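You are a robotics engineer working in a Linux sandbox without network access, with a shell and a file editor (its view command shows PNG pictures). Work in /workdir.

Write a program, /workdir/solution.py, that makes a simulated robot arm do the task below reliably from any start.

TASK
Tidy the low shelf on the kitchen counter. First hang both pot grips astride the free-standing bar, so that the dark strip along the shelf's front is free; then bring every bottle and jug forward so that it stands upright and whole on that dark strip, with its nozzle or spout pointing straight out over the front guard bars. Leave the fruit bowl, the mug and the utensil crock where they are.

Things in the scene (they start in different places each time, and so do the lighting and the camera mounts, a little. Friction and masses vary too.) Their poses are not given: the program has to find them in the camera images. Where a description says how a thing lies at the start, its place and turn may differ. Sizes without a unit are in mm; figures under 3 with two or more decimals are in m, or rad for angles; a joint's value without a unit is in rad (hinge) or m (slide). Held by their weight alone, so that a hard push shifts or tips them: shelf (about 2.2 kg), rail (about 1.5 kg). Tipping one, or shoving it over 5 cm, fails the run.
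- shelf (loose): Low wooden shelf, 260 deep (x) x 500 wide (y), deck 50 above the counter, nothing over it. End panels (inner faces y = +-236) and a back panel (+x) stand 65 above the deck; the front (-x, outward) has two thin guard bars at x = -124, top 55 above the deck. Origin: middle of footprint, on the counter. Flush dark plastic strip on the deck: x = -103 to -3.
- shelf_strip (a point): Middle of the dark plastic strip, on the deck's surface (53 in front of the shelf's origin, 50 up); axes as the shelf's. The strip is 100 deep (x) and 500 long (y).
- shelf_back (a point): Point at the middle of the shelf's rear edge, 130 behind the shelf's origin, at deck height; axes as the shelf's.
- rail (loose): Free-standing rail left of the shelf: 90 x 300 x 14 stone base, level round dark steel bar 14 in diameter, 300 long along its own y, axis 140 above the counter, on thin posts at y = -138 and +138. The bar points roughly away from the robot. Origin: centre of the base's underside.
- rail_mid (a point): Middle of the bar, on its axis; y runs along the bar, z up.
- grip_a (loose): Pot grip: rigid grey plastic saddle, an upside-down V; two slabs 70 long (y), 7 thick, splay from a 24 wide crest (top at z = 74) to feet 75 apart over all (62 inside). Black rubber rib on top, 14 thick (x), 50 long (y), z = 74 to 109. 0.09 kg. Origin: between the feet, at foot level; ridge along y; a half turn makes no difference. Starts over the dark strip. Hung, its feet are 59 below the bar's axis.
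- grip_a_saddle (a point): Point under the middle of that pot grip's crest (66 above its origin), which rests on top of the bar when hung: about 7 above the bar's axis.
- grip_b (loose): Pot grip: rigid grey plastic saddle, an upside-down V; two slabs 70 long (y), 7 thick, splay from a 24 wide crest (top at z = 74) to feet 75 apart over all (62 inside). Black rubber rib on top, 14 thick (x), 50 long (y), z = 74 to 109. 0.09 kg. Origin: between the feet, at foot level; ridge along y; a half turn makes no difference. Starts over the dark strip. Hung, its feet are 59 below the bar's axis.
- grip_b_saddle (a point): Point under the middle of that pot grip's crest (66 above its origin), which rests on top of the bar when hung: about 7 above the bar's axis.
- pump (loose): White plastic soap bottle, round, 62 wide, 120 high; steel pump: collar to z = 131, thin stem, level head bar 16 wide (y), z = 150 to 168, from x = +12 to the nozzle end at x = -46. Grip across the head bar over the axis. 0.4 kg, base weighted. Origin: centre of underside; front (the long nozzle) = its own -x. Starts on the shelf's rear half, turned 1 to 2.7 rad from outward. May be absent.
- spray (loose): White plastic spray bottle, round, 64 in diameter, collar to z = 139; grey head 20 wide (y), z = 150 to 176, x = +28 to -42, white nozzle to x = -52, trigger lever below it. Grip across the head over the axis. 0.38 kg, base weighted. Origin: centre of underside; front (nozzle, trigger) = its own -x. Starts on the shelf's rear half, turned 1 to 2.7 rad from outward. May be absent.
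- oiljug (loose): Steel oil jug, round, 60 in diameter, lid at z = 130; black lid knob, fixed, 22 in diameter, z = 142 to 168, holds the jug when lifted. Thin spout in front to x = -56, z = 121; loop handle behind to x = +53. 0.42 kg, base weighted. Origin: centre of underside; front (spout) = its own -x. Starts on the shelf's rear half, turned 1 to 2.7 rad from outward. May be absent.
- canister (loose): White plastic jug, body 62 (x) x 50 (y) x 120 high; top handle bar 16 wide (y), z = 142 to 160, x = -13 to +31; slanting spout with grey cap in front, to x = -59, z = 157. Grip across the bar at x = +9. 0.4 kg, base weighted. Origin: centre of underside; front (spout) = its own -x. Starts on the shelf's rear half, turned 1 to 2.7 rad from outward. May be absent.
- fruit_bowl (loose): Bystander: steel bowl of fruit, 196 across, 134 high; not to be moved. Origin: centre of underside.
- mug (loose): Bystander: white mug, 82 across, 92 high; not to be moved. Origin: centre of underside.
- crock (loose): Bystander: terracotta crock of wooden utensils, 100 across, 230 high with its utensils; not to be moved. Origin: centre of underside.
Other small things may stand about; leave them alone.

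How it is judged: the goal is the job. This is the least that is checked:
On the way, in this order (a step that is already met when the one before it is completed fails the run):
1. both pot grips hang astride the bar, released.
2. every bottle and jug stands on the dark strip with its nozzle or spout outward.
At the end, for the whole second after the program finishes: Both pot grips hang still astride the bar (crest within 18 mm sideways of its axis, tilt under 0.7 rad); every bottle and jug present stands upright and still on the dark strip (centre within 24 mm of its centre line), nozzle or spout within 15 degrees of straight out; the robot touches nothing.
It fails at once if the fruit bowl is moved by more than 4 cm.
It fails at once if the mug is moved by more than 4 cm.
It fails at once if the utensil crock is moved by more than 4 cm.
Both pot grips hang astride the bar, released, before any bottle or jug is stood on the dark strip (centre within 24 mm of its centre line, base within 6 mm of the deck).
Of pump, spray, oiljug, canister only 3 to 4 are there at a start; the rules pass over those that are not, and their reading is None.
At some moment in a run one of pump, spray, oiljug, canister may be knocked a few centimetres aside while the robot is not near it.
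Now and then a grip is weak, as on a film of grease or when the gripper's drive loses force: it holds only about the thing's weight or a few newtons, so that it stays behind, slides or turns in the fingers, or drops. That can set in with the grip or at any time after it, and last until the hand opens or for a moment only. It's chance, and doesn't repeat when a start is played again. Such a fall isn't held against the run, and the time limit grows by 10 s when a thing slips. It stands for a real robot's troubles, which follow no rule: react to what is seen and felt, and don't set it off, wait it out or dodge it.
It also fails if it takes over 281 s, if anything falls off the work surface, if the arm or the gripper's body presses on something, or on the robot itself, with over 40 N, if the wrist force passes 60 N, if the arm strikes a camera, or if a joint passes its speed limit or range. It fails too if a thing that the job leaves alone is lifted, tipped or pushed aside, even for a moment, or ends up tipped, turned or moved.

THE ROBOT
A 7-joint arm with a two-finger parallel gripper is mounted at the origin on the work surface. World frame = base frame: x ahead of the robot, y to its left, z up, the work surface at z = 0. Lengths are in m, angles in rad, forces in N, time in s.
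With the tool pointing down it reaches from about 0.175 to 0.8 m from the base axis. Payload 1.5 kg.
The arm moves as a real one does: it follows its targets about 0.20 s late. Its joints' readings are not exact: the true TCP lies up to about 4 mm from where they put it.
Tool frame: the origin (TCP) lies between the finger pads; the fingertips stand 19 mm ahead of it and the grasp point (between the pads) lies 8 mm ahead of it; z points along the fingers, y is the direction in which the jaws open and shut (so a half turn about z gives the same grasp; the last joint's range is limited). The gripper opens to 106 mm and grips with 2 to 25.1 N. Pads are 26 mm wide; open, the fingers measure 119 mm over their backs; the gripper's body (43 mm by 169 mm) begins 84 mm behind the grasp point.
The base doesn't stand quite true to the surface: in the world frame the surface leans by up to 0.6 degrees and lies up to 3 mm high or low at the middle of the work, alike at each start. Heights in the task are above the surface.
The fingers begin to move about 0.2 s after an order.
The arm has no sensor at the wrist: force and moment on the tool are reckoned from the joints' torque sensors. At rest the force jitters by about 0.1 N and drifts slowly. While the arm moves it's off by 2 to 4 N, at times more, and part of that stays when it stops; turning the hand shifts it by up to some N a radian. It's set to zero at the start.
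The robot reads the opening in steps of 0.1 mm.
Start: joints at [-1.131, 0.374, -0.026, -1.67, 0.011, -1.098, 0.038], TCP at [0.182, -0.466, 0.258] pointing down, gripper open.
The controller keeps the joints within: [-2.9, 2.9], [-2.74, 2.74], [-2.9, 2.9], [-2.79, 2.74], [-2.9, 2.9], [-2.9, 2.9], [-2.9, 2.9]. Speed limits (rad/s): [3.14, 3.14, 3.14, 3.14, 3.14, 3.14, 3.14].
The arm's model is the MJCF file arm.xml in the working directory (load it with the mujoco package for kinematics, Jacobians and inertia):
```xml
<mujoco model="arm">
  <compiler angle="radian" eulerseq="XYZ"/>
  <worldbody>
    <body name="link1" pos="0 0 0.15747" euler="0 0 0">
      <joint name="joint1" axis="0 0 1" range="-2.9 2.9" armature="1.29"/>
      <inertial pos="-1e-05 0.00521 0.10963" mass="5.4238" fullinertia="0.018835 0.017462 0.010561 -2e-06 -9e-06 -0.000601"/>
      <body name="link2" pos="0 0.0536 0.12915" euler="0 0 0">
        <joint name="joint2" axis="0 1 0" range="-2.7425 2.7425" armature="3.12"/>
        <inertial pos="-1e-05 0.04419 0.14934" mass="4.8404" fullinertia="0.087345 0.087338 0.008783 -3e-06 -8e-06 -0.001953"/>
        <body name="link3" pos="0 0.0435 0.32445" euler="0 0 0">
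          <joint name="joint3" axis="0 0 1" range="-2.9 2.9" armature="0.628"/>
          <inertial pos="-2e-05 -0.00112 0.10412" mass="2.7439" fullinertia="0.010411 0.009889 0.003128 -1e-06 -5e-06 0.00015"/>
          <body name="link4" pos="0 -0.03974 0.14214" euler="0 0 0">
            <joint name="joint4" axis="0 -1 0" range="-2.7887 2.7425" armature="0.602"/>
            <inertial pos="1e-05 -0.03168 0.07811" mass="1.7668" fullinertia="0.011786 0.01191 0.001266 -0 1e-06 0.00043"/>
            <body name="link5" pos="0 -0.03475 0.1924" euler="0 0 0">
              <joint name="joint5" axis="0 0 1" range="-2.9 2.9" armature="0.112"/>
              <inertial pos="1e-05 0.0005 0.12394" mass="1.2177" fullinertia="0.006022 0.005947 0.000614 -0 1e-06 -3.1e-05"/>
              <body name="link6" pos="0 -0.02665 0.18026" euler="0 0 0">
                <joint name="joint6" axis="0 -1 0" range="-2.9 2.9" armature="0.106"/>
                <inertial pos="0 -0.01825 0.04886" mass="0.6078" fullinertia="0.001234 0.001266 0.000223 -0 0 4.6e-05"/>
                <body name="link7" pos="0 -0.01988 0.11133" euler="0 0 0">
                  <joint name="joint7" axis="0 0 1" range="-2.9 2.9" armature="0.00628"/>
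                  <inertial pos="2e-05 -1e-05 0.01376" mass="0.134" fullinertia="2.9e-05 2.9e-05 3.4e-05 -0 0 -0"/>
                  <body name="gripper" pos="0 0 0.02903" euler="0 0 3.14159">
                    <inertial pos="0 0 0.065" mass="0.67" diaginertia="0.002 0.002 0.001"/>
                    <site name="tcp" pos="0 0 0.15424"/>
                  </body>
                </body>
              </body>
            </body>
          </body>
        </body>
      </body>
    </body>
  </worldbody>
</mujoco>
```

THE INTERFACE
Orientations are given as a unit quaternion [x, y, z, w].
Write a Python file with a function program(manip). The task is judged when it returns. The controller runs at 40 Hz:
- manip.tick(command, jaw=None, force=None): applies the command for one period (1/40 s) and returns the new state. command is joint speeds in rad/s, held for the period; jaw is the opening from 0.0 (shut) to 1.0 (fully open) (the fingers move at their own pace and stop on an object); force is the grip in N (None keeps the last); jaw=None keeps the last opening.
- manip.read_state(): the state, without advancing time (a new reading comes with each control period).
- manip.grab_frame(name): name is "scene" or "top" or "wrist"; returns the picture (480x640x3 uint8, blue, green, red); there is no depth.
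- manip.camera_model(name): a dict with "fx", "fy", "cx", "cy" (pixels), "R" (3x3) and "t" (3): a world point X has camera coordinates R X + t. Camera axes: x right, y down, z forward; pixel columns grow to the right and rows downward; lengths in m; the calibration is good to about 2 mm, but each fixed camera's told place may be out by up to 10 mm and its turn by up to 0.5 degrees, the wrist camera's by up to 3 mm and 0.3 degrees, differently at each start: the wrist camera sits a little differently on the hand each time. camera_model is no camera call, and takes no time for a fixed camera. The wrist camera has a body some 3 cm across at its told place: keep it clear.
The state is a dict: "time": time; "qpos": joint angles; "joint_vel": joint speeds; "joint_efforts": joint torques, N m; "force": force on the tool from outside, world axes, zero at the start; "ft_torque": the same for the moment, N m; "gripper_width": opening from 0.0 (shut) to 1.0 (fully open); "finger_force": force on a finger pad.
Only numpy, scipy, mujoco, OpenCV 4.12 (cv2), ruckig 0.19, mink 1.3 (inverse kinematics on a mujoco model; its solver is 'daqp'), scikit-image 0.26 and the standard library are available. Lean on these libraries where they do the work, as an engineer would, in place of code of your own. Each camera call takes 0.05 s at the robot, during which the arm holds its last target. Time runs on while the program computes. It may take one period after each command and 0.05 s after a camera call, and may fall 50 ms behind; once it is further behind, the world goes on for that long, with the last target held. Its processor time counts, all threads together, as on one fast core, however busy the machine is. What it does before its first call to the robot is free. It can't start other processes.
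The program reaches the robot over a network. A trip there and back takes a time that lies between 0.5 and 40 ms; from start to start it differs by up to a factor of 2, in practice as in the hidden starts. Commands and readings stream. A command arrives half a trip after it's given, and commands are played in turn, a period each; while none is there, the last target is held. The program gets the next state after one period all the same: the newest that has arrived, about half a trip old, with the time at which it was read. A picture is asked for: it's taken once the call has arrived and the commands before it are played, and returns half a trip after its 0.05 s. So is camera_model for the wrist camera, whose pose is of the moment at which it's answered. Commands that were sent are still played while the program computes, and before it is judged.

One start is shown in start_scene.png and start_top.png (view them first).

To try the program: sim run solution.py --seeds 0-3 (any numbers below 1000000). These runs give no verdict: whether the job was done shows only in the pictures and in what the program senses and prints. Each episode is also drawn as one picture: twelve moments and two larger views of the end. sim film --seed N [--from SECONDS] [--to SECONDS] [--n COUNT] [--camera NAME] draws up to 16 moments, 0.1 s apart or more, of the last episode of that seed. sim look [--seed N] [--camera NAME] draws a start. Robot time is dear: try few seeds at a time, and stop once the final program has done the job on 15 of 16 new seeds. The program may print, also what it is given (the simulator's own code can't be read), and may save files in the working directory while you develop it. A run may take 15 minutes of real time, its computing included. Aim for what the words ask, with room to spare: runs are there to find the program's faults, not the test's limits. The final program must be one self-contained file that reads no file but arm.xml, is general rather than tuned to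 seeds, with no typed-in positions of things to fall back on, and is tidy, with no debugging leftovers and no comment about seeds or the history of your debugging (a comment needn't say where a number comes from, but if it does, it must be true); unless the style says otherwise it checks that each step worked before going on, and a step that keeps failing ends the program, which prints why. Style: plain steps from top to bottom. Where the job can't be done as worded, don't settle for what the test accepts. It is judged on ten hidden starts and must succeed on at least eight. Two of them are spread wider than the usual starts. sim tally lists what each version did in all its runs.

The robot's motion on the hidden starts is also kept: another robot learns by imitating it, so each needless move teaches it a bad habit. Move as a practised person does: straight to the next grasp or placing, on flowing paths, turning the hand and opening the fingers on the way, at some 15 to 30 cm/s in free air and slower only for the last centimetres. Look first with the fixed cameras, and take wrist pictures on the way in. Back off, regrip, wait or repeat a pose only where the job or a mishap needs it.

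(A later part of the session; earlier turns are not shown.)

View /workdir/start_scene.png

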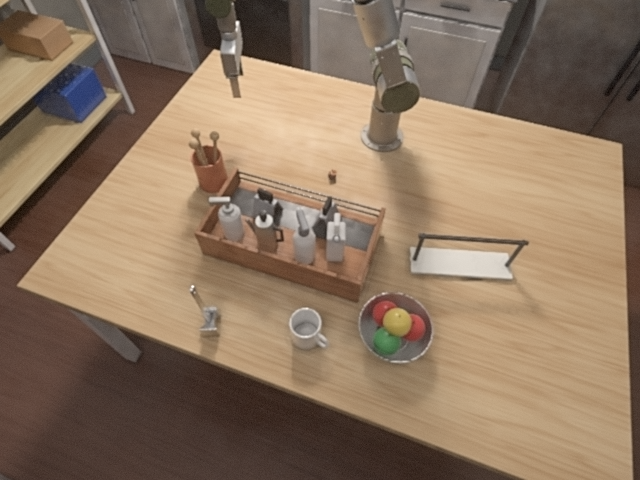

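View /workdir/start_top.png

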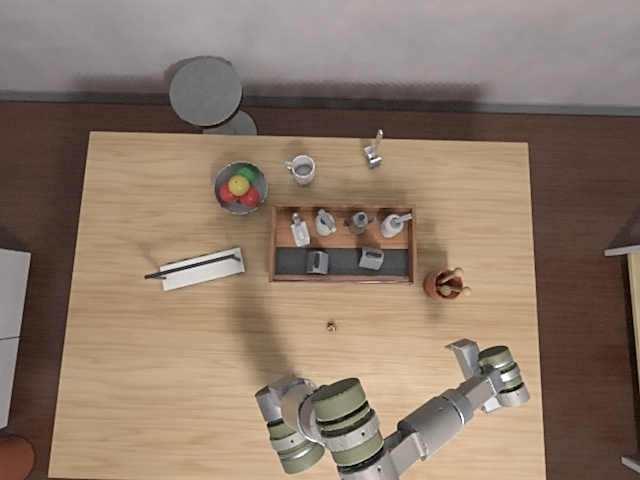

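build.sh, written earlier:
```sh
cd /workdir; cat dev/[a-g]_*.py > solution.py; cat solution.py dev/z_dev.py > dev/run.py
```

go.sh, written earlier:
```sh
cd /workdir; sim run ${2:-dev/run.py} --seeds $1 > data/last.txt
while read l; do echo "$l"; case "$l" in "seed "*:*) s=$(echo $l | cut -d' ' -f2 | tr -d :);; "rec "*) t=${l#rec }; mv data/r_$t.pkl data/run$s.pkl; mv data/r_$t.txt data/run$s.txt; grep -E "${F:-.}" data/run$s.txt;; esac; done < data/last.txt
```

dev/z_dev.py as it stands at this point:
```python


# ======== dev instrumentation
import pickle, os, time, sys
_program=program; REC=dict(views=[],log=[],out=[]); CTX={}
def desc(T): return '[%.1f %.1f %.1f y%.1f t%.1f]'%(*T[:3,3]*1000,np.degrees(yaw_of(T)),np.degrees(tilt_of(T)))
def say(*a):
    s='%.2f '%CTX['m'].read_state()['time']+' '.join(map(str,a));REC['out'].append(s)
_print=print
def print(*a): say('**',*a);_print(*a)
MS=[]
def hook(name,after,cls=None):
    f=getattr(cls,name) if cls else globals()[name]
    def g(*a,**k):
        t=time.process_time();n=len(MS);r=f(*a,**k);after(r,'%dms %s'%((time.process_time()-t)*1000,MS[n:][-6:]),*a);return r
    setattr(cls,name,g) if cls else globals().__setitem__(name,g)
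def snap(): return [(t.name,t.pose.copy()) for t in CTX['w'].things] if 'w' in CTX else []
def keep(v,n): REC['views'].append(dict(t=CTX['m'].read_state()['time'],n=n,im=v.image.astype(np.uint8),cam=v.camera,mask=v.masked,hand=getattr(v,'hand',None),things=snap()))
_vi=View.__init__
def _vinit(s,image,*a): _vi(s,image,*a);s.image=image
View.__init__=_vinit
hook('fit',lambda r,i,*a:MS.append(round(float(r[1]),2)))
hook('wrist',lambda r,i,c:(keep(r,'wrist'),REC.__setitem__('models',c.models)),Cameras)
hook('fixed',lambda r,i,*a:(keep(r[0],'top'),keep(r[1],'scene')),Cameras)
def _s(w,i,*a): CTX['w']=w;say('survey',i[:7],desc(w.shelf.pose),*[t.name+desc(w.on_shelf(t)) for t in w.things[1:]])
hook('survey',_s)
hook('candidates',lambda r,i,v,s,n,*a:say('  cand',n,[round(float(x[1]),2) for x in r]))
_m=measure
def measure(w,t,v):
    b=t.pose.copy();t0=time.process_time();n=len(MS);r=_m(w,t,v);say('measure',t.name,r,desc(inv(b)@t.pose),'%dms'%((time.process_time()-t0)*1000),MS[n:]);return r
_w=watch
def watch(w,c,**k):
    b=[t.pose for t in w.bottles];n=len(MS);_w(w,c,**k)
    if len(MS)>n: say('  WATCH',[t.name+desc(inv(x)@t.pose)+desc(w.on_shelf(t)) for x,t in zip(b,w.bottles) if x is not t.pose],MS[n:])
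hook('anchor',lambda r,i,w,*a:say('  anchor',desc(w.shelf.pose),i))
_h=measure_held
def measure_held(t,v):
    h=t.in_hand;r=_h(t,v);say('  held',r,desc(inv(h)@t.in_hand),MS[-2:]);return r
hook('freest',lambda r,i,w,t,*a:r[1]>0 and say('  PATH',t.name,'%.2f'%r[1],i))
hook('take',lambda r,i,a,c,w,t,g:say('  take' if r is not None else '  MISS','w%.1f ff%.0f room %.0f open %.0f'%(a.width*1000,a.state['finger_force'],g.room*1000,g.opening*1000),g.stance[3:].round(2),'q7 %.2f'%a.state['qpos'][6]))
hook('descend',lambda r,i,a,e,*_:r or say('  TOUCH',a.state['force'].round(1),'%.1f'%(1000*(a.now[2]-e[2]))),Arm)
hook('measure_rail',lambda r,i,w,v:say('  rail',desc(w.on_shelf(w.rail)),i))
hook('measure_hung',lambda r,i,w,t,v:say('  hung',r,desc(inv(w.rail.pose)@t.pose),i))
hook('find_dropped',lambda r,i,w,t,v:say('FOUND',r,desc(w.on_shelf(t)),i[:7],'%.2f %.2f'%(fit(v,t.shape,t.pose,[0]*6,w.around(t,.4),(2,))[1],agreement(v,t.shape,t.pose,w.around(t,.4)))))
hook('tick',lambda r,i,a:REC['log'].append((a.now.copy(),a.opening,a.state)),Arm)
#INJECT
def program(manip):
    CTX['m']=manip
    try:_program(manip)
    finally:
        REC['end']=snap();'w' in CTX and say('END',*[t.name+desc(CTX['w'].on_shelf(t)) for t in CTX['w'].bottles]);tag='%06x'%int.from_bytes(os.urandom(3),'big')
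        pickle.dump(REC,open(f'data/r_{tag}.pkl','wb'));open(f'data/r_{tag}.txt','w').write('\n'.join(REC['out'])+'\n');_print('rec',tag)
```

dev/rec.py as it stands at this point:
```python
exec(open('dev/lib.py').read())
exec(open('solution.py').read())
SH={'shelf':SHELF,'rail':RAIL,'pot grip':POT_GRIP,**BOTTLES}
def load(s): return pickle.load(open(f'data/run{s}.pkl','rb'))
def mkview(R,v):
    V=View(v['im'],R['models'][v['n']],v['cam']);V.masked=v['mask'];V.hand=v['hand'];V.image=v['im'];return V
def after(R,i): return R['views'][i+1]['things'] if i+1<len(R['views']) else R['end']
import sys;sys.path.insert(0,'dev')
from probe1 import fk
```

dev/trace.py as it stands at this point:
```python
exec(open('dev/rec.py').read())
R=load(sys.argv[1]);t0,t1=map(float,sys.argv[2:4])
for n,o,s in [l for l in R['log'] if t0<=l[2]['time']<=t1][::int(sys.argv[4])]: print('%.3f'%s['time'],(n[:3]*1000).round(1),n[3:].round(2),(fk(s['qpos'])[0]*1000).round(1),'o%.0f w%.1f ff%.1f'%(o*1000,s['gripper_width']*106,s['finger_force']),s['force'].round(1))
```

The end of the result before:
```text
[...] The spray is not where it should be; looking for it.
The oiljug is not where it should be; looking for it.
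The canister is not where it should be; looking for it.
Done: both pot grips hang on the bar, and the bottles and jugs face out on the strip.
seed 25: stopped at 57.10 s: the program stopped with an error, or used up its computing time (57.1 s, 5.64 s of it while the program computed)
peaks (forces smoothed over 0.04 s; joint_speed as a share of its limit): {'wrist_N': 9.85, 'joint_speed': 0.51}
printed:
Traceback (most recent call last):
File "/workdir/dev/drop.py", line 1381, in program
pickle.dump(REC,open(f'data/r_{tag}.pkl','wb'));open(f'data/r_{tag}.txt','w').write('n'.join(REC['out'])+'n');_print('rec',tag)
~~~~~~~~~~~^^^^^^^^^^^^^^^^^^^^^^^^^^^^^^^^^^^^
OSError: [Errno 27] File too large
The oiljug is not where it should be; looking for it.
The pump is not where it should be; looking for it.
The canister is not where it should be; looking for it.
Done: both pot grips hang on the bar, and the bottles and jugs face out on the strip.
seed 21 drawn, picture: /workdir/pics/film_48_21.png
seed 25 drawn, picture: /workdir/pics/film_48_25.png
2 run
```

```bash
cd /workdir && rm -f data/r_*; cat > dev/ends.py <<'E'
import cv2,sys,numpy as np
I=[]
for f in sys.argv[1:]:
    im=cv2.imread(f)[675:];top=cv2.resize(im[110:370,660:1100],(762,450),interpolation=cv2.INTER_CUBIC);im=np.hstack([im[:,:600],top]);cv2.putText(im,f.split('_')[-1][:-4],(610,40),0,1.2,(0,255,255),2);I.append(cv2.resize(im,None,fx=.72,fy=.72,interpolation=cv2.INTER_AREA))
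if len(I)%2:I.append(0*I[0])
cv2.imwrite('pics/a.png',np.vstack([np.hstack(I[i:i+2]) for i in range(0,len(I),2)]))
E
python dev/ends.py pics/film_48_2?.png; ls -la data/run20.pkl
```

View /workdir/pics/a.png

```text
-rw-r--r-- 1 agent agent 57419130 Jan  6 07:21 data/run20.pkl
```

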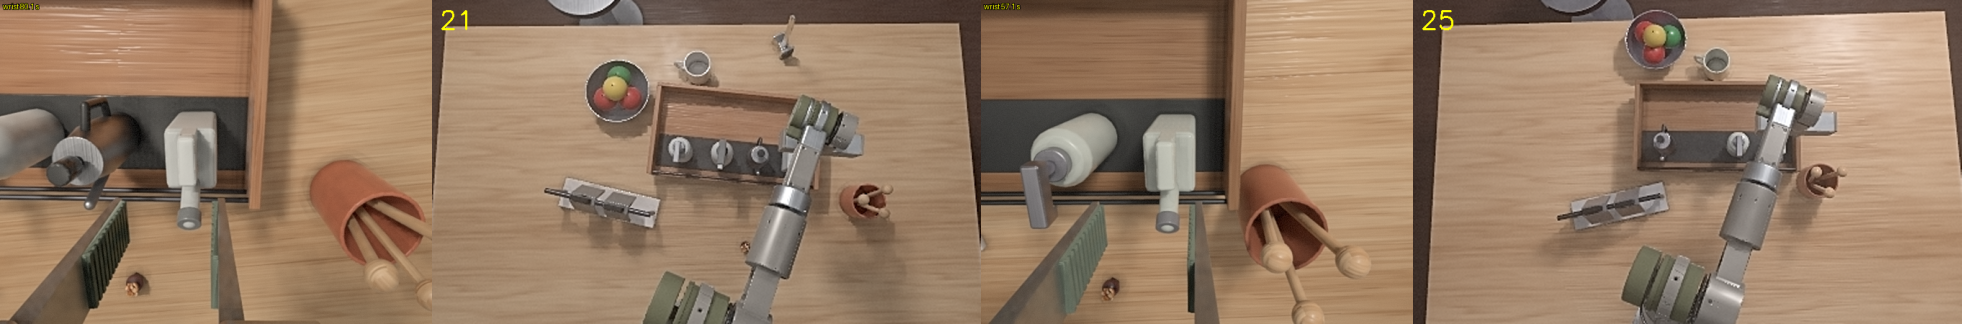

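```bash
cd /workdir && md5sum solution.py; sim run solution.py --seeds 100-103 | tee data/val1.txt; python dev/ends.py $(grep -o '/workdir/pics/film.*png' data/val1.txt)
```

View /workdir/pics/a.png

```text
9f5861a08381d54c2d44dfcd652bbcca  solution.py
seed 100: ran (51.11 s, 5.17 s of it while the program computed)
  peaks (forces smoothed over 0.04 s; joint_speed as a share of its limit): {'wrist_N': 5.43, 'joint_speed': 0.58}
  printed:
    Done: both pot grips hang on the bar, and the bottles and jugs face out on the strip.
seed 101: ran (59.88 s, 5.67 s of it while the program computed)
  peaks (forces smoothed over 0.04 s; joint_speed as a share of its limit): {'wrist_N': 6.19, 'joint_speed': 0.48}
  printed:
    The pot grip is not where it should be; looking for it.
    The oiljug is not where it should be; looking for it.
    Done: both pot grips hang on the bar, and the bottles and jugs face out on the strip.
seed 102: ran (44.68 s, 4.5 s of it while the program computed)
  peaks (forces smoothed over 0.04 s; joint_speed as a share of its limit): {'wrist_N': 5.65, 'joint_speed': 0.51}
  printed:
    Done: both pot grips hang on the bar, and the bottles and jugs face out on the strip.
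seed 103: ran (52.63 s, 5.38 s of it while the program computed)
  peaks (forces smoothed over 0.04 s; joint_speed as a share of its limit): {'wrist_N': 6.54, 'joint_speed': 0.56}
  printed:
    The pot grip is not where it should be; looking for it.
    Done: both pot grips hang on the bar, and the bottles and jugs face out on the strip.
seed 100 drawn, picture: /workdir/pics/film_52_100.png
seed 101 drawn, picture: /workdir/pics/film_52_101.png
seed 102 drawn, picture: /workdir/pics/film_52_102.png
seed 103 drawn, picture: /workdir/pics/film_52_103.png
4 run
```

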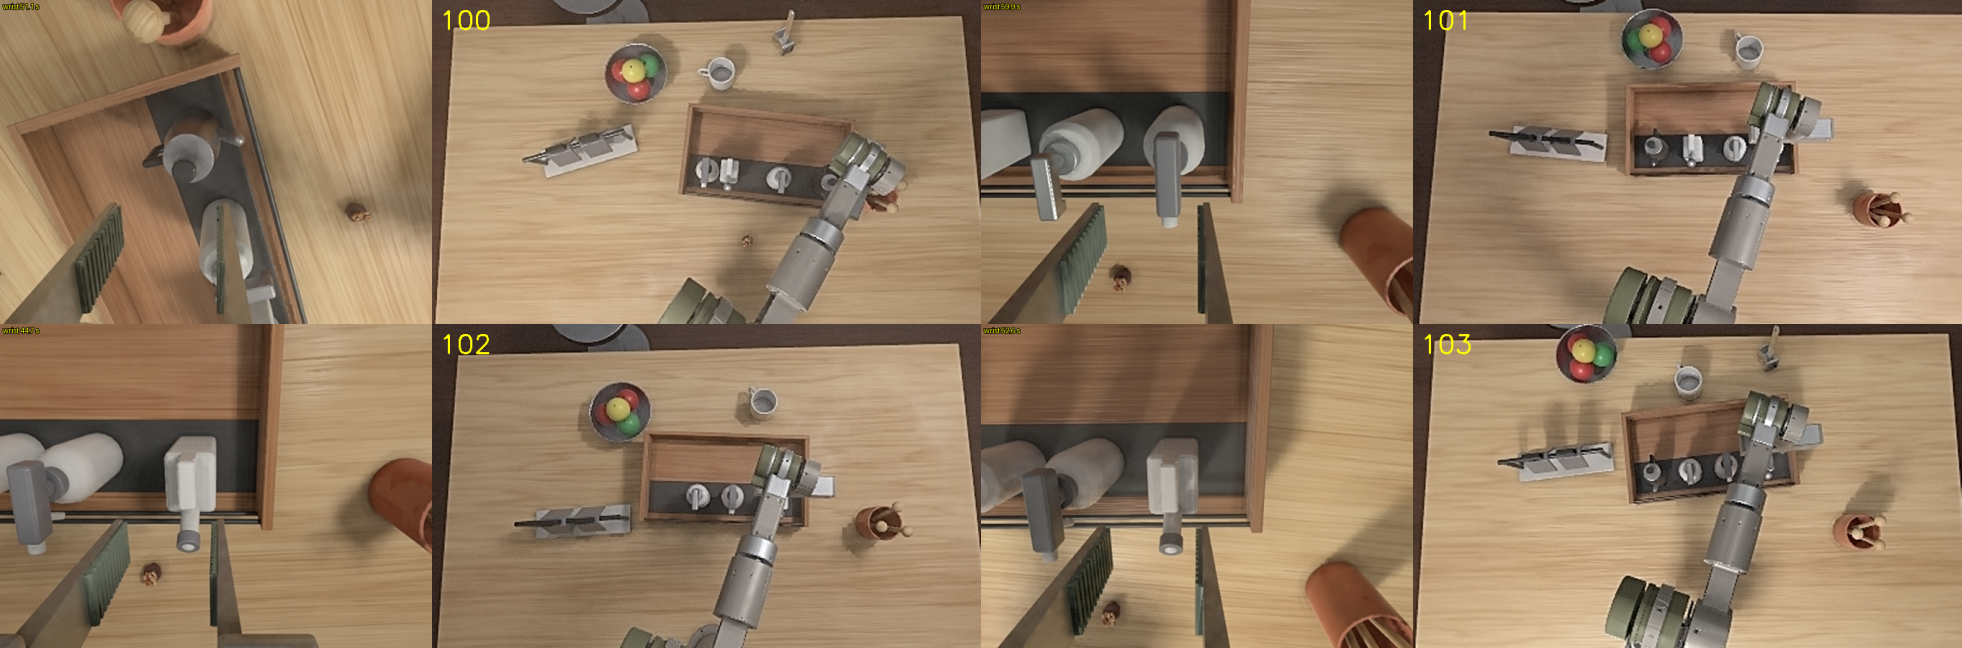

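```bash
cd /workdir && sim film --seed 100 --from 30 --to 51 --n 6 --camera top; sim run solution.py --seeds 104-109 | tee data/val2.txt; python dev/ends.py $(grep -o '/workdir/pics/film.*png' data/val2.txt)
```

View /workdir/pics/a.png

```text
picture: /workdir/pics/part_2_100.png
seed 104: ran (57.03 s, 5.83 s of it while the program computed)
  peaks (forces smoothed over 0.04 s; joint_speed as a share of its limit): {'wrist_N': 5.53, 'joint_speed': 0.44}
  printed:
    The oiljug is not where it should be; looking for it.
    Stopped: the oiljug is still not in its place after 6 tries.
seed 105: ran (39.35 s, 4.16 s of it while the program computed)
  peaks (forces smoothed over 0.04 s; joint_speed as a share of its limit): {'wrist_N': 12.25, 'joint_speed': 0.58}
  printed:
    Done: both pot grips hang on the bar, and the bottles and jugs face out on the strip.
seed 106: ran (56.33 s, 5.31 s of it while the program computed)
  peaks (forces smoothed over 0.04 s; joint_speed as a share of its limit): {'wrist_N': 5.54, 'joint_speed': 0.58}
  printed:
    Done: both pot grips hang on the bar, and the bottles and jugs face out on the strip.
seed 107: ran (43.28 s, 3.92 s of it while the program computed)
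  peaks (forces smoothed over 0.04 s; joint_speed as a share of its limit): {'wrist_N': 5.39, 'joint_speed': 0.56}
  printed:
    Done: both pot grips hang on the bar, and the bottles and jugs face out on the strip.
seed 108: ran (47.1 s, 4.7 s of it while the program computed)
  peaks (forces smoothed over 0.04 s; joint_speed as a share of its limit): {'wrist_N': 6.65, 'joint_speed': 0.43}
  printed:
    Done: both pot grips hang on the bar, and the bottles and jugs face out on the strip.
seed 109: ran (47.88 s, 4.53 s of it while the program computed)
  peaks (forces smoothed over 0.04 s; joint_speed as a share of its limit): {'wrist_N': 13.53, 'joint_speed': 0.46}
  printed:
    Done: both pot grips hang on the bar, and the bottles and jugs face out on the strip.
seed 104 drawn, picture: /workdir/pics/film_58_104.png
seed 105 drawn, picture: /workdir/pics/film_58_105.png
seed 106 drawn, picture: /workdir/pics/film_58_106.png
seed 107 drawn, picture: /workdir/pics/film_58_107.png
seed 108 drawn, picture: /workdir/pics/film_58_108.png
seed 109 drawn, picture: /workdir/pics/film_58_109.png
6 run
```

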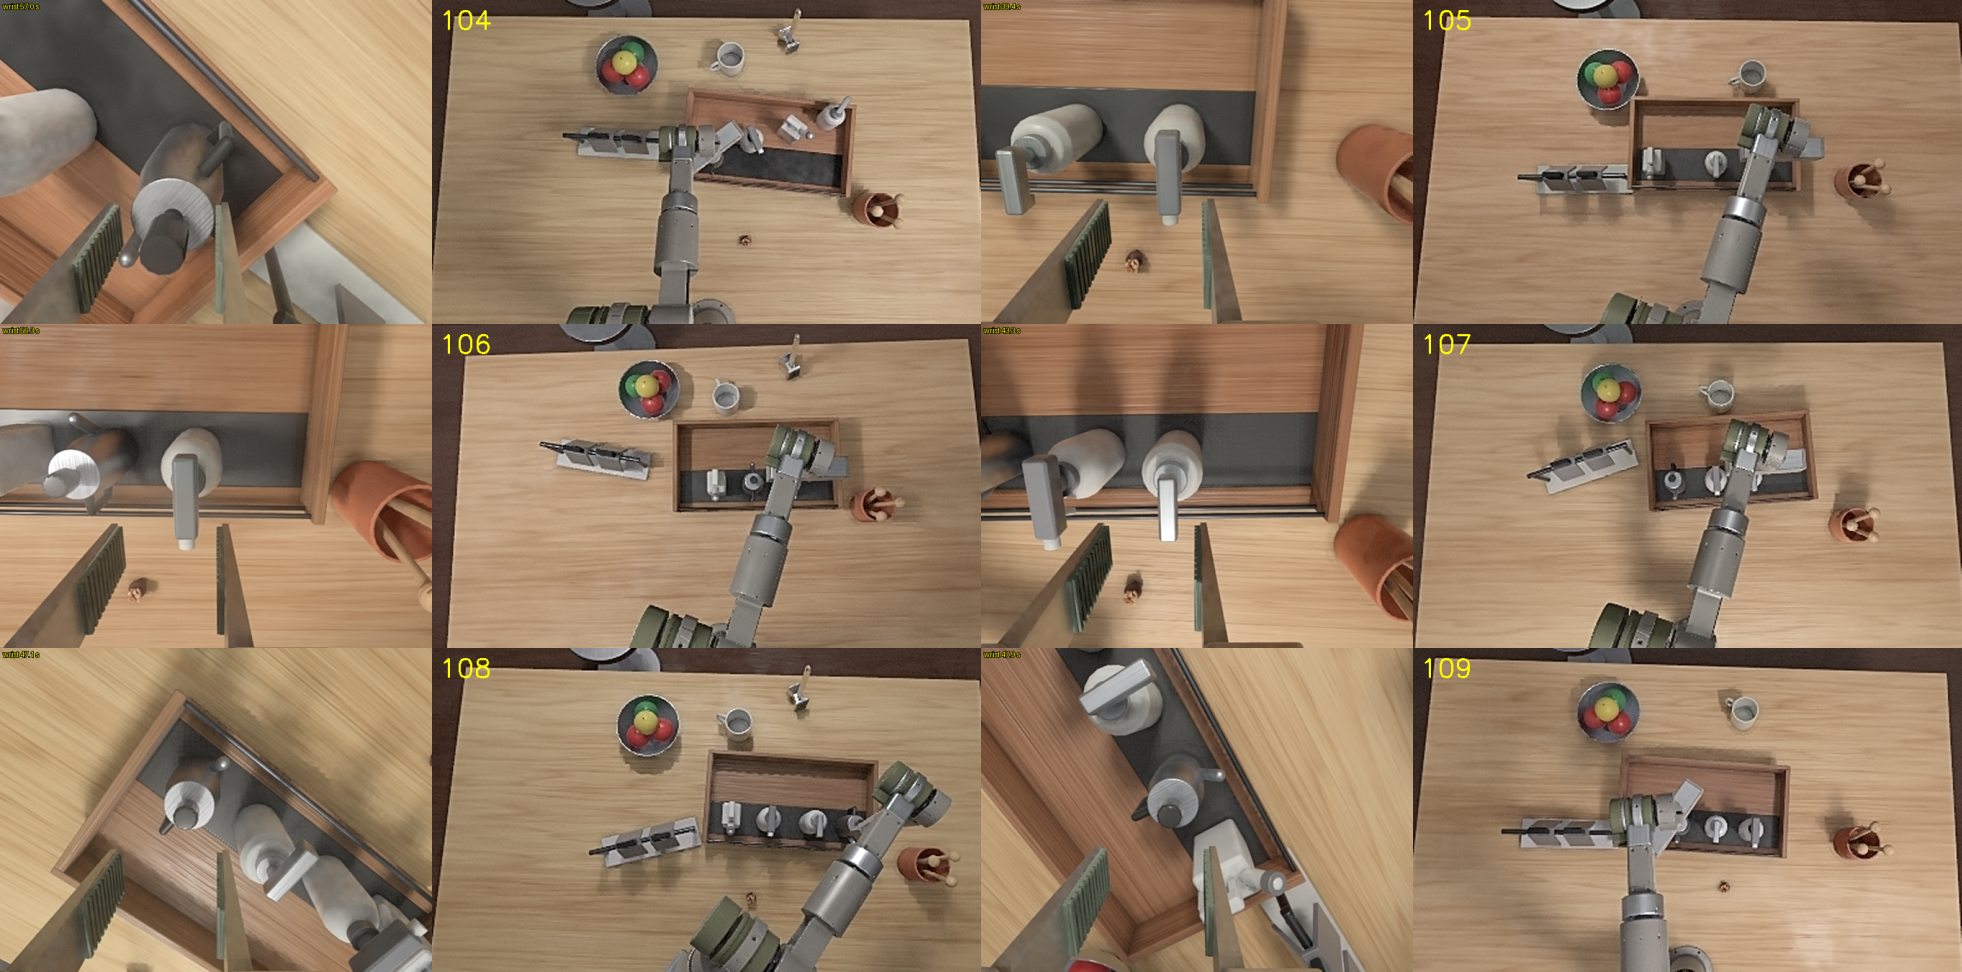

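```bash
cd /workdir && python - <<'E'
exec(open('dev/ed.py').read())
ed('z_dev',"        pickle.dump(REC,","        for v in REC['views']: v['im']=cv2.imencode('.png',v['im'])[1];v['mask']=cv2.imencode('.png',v['mask'])[1]\n        pickle.dump(REC,")
ed('rec',"def load(s): return pickle.load(open(f'data/run{s}.pkl','rb'))","""def load(s):
    R=pickle.load(open(f'data/run{s}.pkl','rb'))
    for v in R['views']:
        if v['im'].ndim<3: v['im']=cv2.imdecode(v['im'],1);v['mask']=cv2.imdecode(v['mask'],0)
    return R""")
E
sh dev/build.sh; F='survey|oiljug|held|FOUND|MISS|TOUCH|PATH|WATCH|False|END' sh dev/go.sh 104,106 | cut -c1-420; ls data; cat dev/lib.py | head -60
```

View /workdir/pics/part_2_100.png

```text
seed 104: ran (50.06 s, 5.47 s of it while the program computed)
peaks (forces smoothed over 0.04 s; joint_speed as a share of its limit): {'wrist_N': 5.93, 'joint_speed': 0.57}
printed:
Done: both pot grips hang on the bar, and the bottles and jugs face out on the strip.
rec 329798
3.05   cand oiljug [1.26, 0.61, 0.57]
3.43 survey 5380ms  [540.3 -166.6 0.0 y-6.1 t0.0] rail[-36.7 434.0 -2.1 y3.1 t0.0] pot grip[-42.0 142.8 50.0 y119.2 t0.0] pot grip[-52.9 -156.0 50.0 y130.8 t0.0] pump[73.9 -170.5 50.0 y146.7 t0.0] spray[4.2 48.6 50.0 y30.9 t0.0] oiljug[67.4 183.1 50.0 y146.1 t0.0] canister[48.2 -64.3 50.0 y56.5 t0.0]
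10.20   held True [0.3 -0.8 0.0 y-0.7 t0.0] [0.38, 0.51]
20.05   held True [-0.6 0.9 0.0 y0.3 t0.0] [0.47, 0.47]
21.78   PATH oiljug 0.13 19ms []
23.50 measure oiljug True [-1.4 -0.2 -0.1 y-0.1 t0.0] 98ms [0.59, 0.59]
27.64   held True [-0.6 0.5 0.0 y-0.2 t0.0] [0.49, 0.49]
28.98 measure oiljug True [1.6 1.5 -0.1 y100.2 t0.0] 90ms [0.44, 0.44]
29.89 measure oiljug True [1.2 0.6 0.1 y-102.3 t0.0] 90ms [0.52, 0.55]
32.62   WATCH ['pump[-24.3 -8.6 0.0 y1.1 t0.0][98.9 -176.8 50.0 y147.8 t0.0]'] [0.08, 0.52, 0.38, 0.41]
33.67   held True [0.2 -0.5 0.0 y0.3 t0.0] [0.78, 0.85]
39.19   held True [-0.5 -0.1 0.0 y0.0 t0.0] [0.6, 0.6]
45.90   held True [-0.3 0.1 0.0 y0.6 t0.0] [0.53, 0.59]
48.32 END pump[-51.6 -172.2 50.0 y-0.7 t0.0] spray[-52.8 49.5 50.0 y-0.3 t0.0] oiljug[-52.2 154.6 50.0 y-2.1 t0.0] canister[-52.1 -64.8 50.0 y0.0 t0.0]
seed 106: ran (68.33 s, 6.72 s of it while the program computed)
peaks (forces smoothed over 0.04 s; joint_speed as a share of its limit): {'wrist_N': 5.54, 'joint_speed': 0.58}
printed:
The spray is not where it should be; looking for it.
Done: both pot grips hang on the bar, and the bottles and jugs face out on the strip.
rec 02339a
2.88   cand oiljug [1.26, 0.65, 0.59]
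3.29 survey 5284ms  [551.0 -126.6 0.0 y-0.7 t0.0] rail[45.1 488.6 -0.2 y-10.6 t0.0] pot grip[-42.0 166.7 50.0 y-81.5 t0.0] pot grip[-53.6 -107.2 50.0 y60.4 t0.0] spray[64.3 -72.9 50.0 y-96.1 t0.0] oiljug[-17.7 15.9 50.0 y-24.1 t0.0] canister[47.4 92.3 50.0 y140.4 t0.0]
10.36   held True [0.9 0.9 0.0 y0.9 t0.0] [0.4, 0.45]
20.54   held True [0.1 -0.4 0.0 y-0.5 t0.0] [0.46, 0.5]
22.23   PATH canister 0.01 3ms []
27.26   PATH canister 0.01 2ms []
29.49   held True [-1.0 0.4 0.0 y-0.1 t0.0] [0.47, 0.56]
31.95 measure oiljug True [1.2 -0.3 -0.0 y0.5 t0.0] 79ms [0.59, 0.6]
34.25   held True [0.2 0.0 0.0 y-0.5 t0.0] [0.52, 0.56]
35.58 measure oiljug True [0.8 -0.7 -0.1 y-178.3 t0.0] 87ms [0.47, 0.47]
36.42 measure oiljug True [0.2 -0.4 -0.0 y-0.7 t0.0] 59ms [0.55, 0.56]
40.64   held True [0.2 0.4 -0.0 y1.1 t0.0] [0.56, 0.58]
41.93 measure oiljug True [1.7 1.0 -0.1 y-8.9 t0.0] 84ms [0.46, 0.47]
42.87 measure oiljug True [-1.9 1.4 0.2 y-170.6 t0.0] 79ms [0.52, 0.55]
47.10   held True [-0.9 0.2 -0.0 y-0.9 t0.0] [0.49, 0.52]
48.19   WATCH ['spray[-22.4 27.2 0.0 y-10.1 t0.0][93.7 -53.6 50.0 y-106.3 t0.0]'] [0.12, 0.53, 0.42, 0.29]
48.38 measure oiljug True [3.2 1.1 -0.0 y179.5 t0.0] 83ms [0.51, 0.51]
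49.32 measure oiljug True [-1.6 0.9 -0.1 y-2.4 t0.0] 85ms [0.57, 0.57]
53.46   held True [0.2 0.4 -0.0 y-1.0 t0.0] [0.53, 0.55]
54.75 measure oiljug True [1.8 0.8 -0.1 y-0.8 t0.0] 74ms [0.46, 0.46]
59.95 FOUND True [94.1 -47.6 50.0 y-96.0 t0.0] 238ms [ 0.57 0.42
63.96   held True [0.2 0.5 0.0 y-0.7 t0.0] [0.54, 0.72]
66.40 END spray[-52.0 -91.7 50.0 y0.3 t0.0] oiljug[-51.2 13.7 49.9 y-0.8 t0.0] canister[-51.4 117.1 50.0 y-0.7 t0.0]
seed 104 drawn, picture: /workdir/pics/film_60_104.png
seed 106 drawn, picture: /workdir/pics/film_60_106.png
2 run
ba.pkl
ba2.pkl
ba3.pkl
it0.pkl
keep
last.txt
p1.pkl
run0.pkl
run0.txt
run1.pkl
run1.txt
run10.pkl
run10.txt
run104.pkl
run104.txt
run106.pkl
run106.txt
run11.pkl
run11.txt
run2.pkl
run2.txt
run20.pkl
run20.txt
run21.pkl
run21.txt
run22.pkl
run22.txt
run23.pkl
run23.txt
run24.pkl
run24.txt
run25.pkl
run25.txt
run26.pkl
run26.txt
run27.pkl
run27.txt
run3.pkl
run3.txt
run4.pkl
run4.txt
run5.pkl
run5.txt
run6.pkl
run6.txt
run7.pkl
run7.txt
run8.pkl
run8.txt
run9.pkl
run9.txt
runD10.pkl
runD7.pkl
runD9.pkl
runE10.pkl
runE7.pkl
runF10.pkl
runF11.pkl
runF6.pkl
runF7.pkl
runG20.pkl
runG20.txt
s0.pkl
s1.pkl
s10.pkl
s11.pkl
s2.pkl
s3.pkl
s4.pkl
s5.pkl
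s6.pkl
s7.pkl
s8.pkl
s9.pkl
val1.txt
val2.txt
import os,pickle,time
os.environ['OPENBLAS_NUM_THREADS']='1'
for f in ('a_head','b_shapes','c_vision'): exec(compile(open(f'dev/{f}.py').read(),f'dev/{f}.py','exec'))
np.set_printoptions(precision=4,suppress=True,linewidth=200)
def draw(view,items,k=2,crop=None,occl=True):
    im=cv2.resize(view.image.astype(np.uint8),None,fx=k,fy=k,interpolation=cv2.INTER_CUBIC)
    for i,(s,T) in enumerate(items):
        col={id(BOTTLES['pump']):(0,0,255),id(BOTTLES['spray']):(255,0,0),id(BOTTLES['oiljug']):(0,255,255),id(BOTTLES['canister']):(255,0,255)}.get(id(s),(0,255,0))
        _,px,n,l=outline(view,s,T,items[:i]+items[i+1:] if occl else ())
        for p,nn,ll in zip(px,n,l):
            t=nn[::-1]*[1,-1]*ll*.3
            cv2.line(im,tuple((((p-t+.5)*k-.5)*16).astype(int).tolist()),tuple((((p+t+.5)*k-.5)*16).astype(int).tolist()),col,1,cv2.LINE_AA,4)
    if crop is not None:
        c,w,h=crop;p=view.project(apply(inv(view.camera),c))*k
        im=cv2.getRectSubPix(im,(w,h),(int(p[0])+.5,int(p[1])+.5))
    return im
def sheet(name,ims,n):
    ims=ims+[ims[0]*0]*(-len(ims)%n)
    cv2.imwrite(f'pics/{name}.png',np.vstack([np.hstack(ims[i:i+n]) for i in range(0,len(ims),n)]))
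def desc(T): return '[%.1f %.1f %.1f yaw %.1f tilt %.2f %.2f]'%(*T[:3,3]*1000,np.degrees(yaw_of(T)),np.degrees(T[0,2]),np.degrees(T[1,2]))
```

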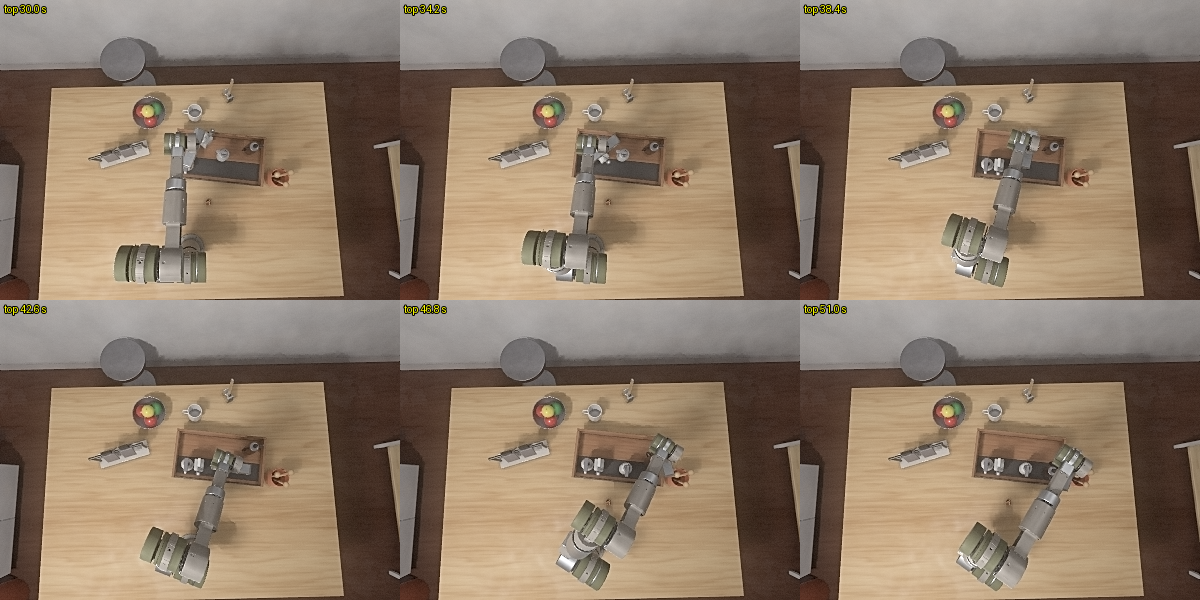

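```bash
cd /workdir && cat > dev/t13.py <<'E'
exec(open('dev/rec.py').read())
D=[]
for s in '104 106 20 0 1 2 3 4 5 8'.split():
    R=load(s)
    for i,v in enumerate(R['views']):
        d=dict(v['things'])
        if v['n']=='wrist' and 'oiljug' in d and norm(d['oiljug'][:2,3]-v['hand'][:2,3])<.035:
            D.append(dict(s=s,v=v,models=R['models'],after=after(R,i)))
pickle.dump(D,open('data/jugs.pkl','wb'))
I=[]
for k,d in enumerate(D):
    V=mkview(d,d['v']);T=dict(d['after'])['oiljug']
    im=draw(V,[(JUG_SPOUT_AND_HANDLE,T)],1,(apply(T,[0,0,.1]),280,280));cv2.putText(im,f"{k} {d['s']} {d['v']['t']:.1f}",(4,16),0,.55,(0,255,255),2);I.append(im)
sheet('a',I,7)
E
python dev/t13.py
```

View /workdir/pics/a.png

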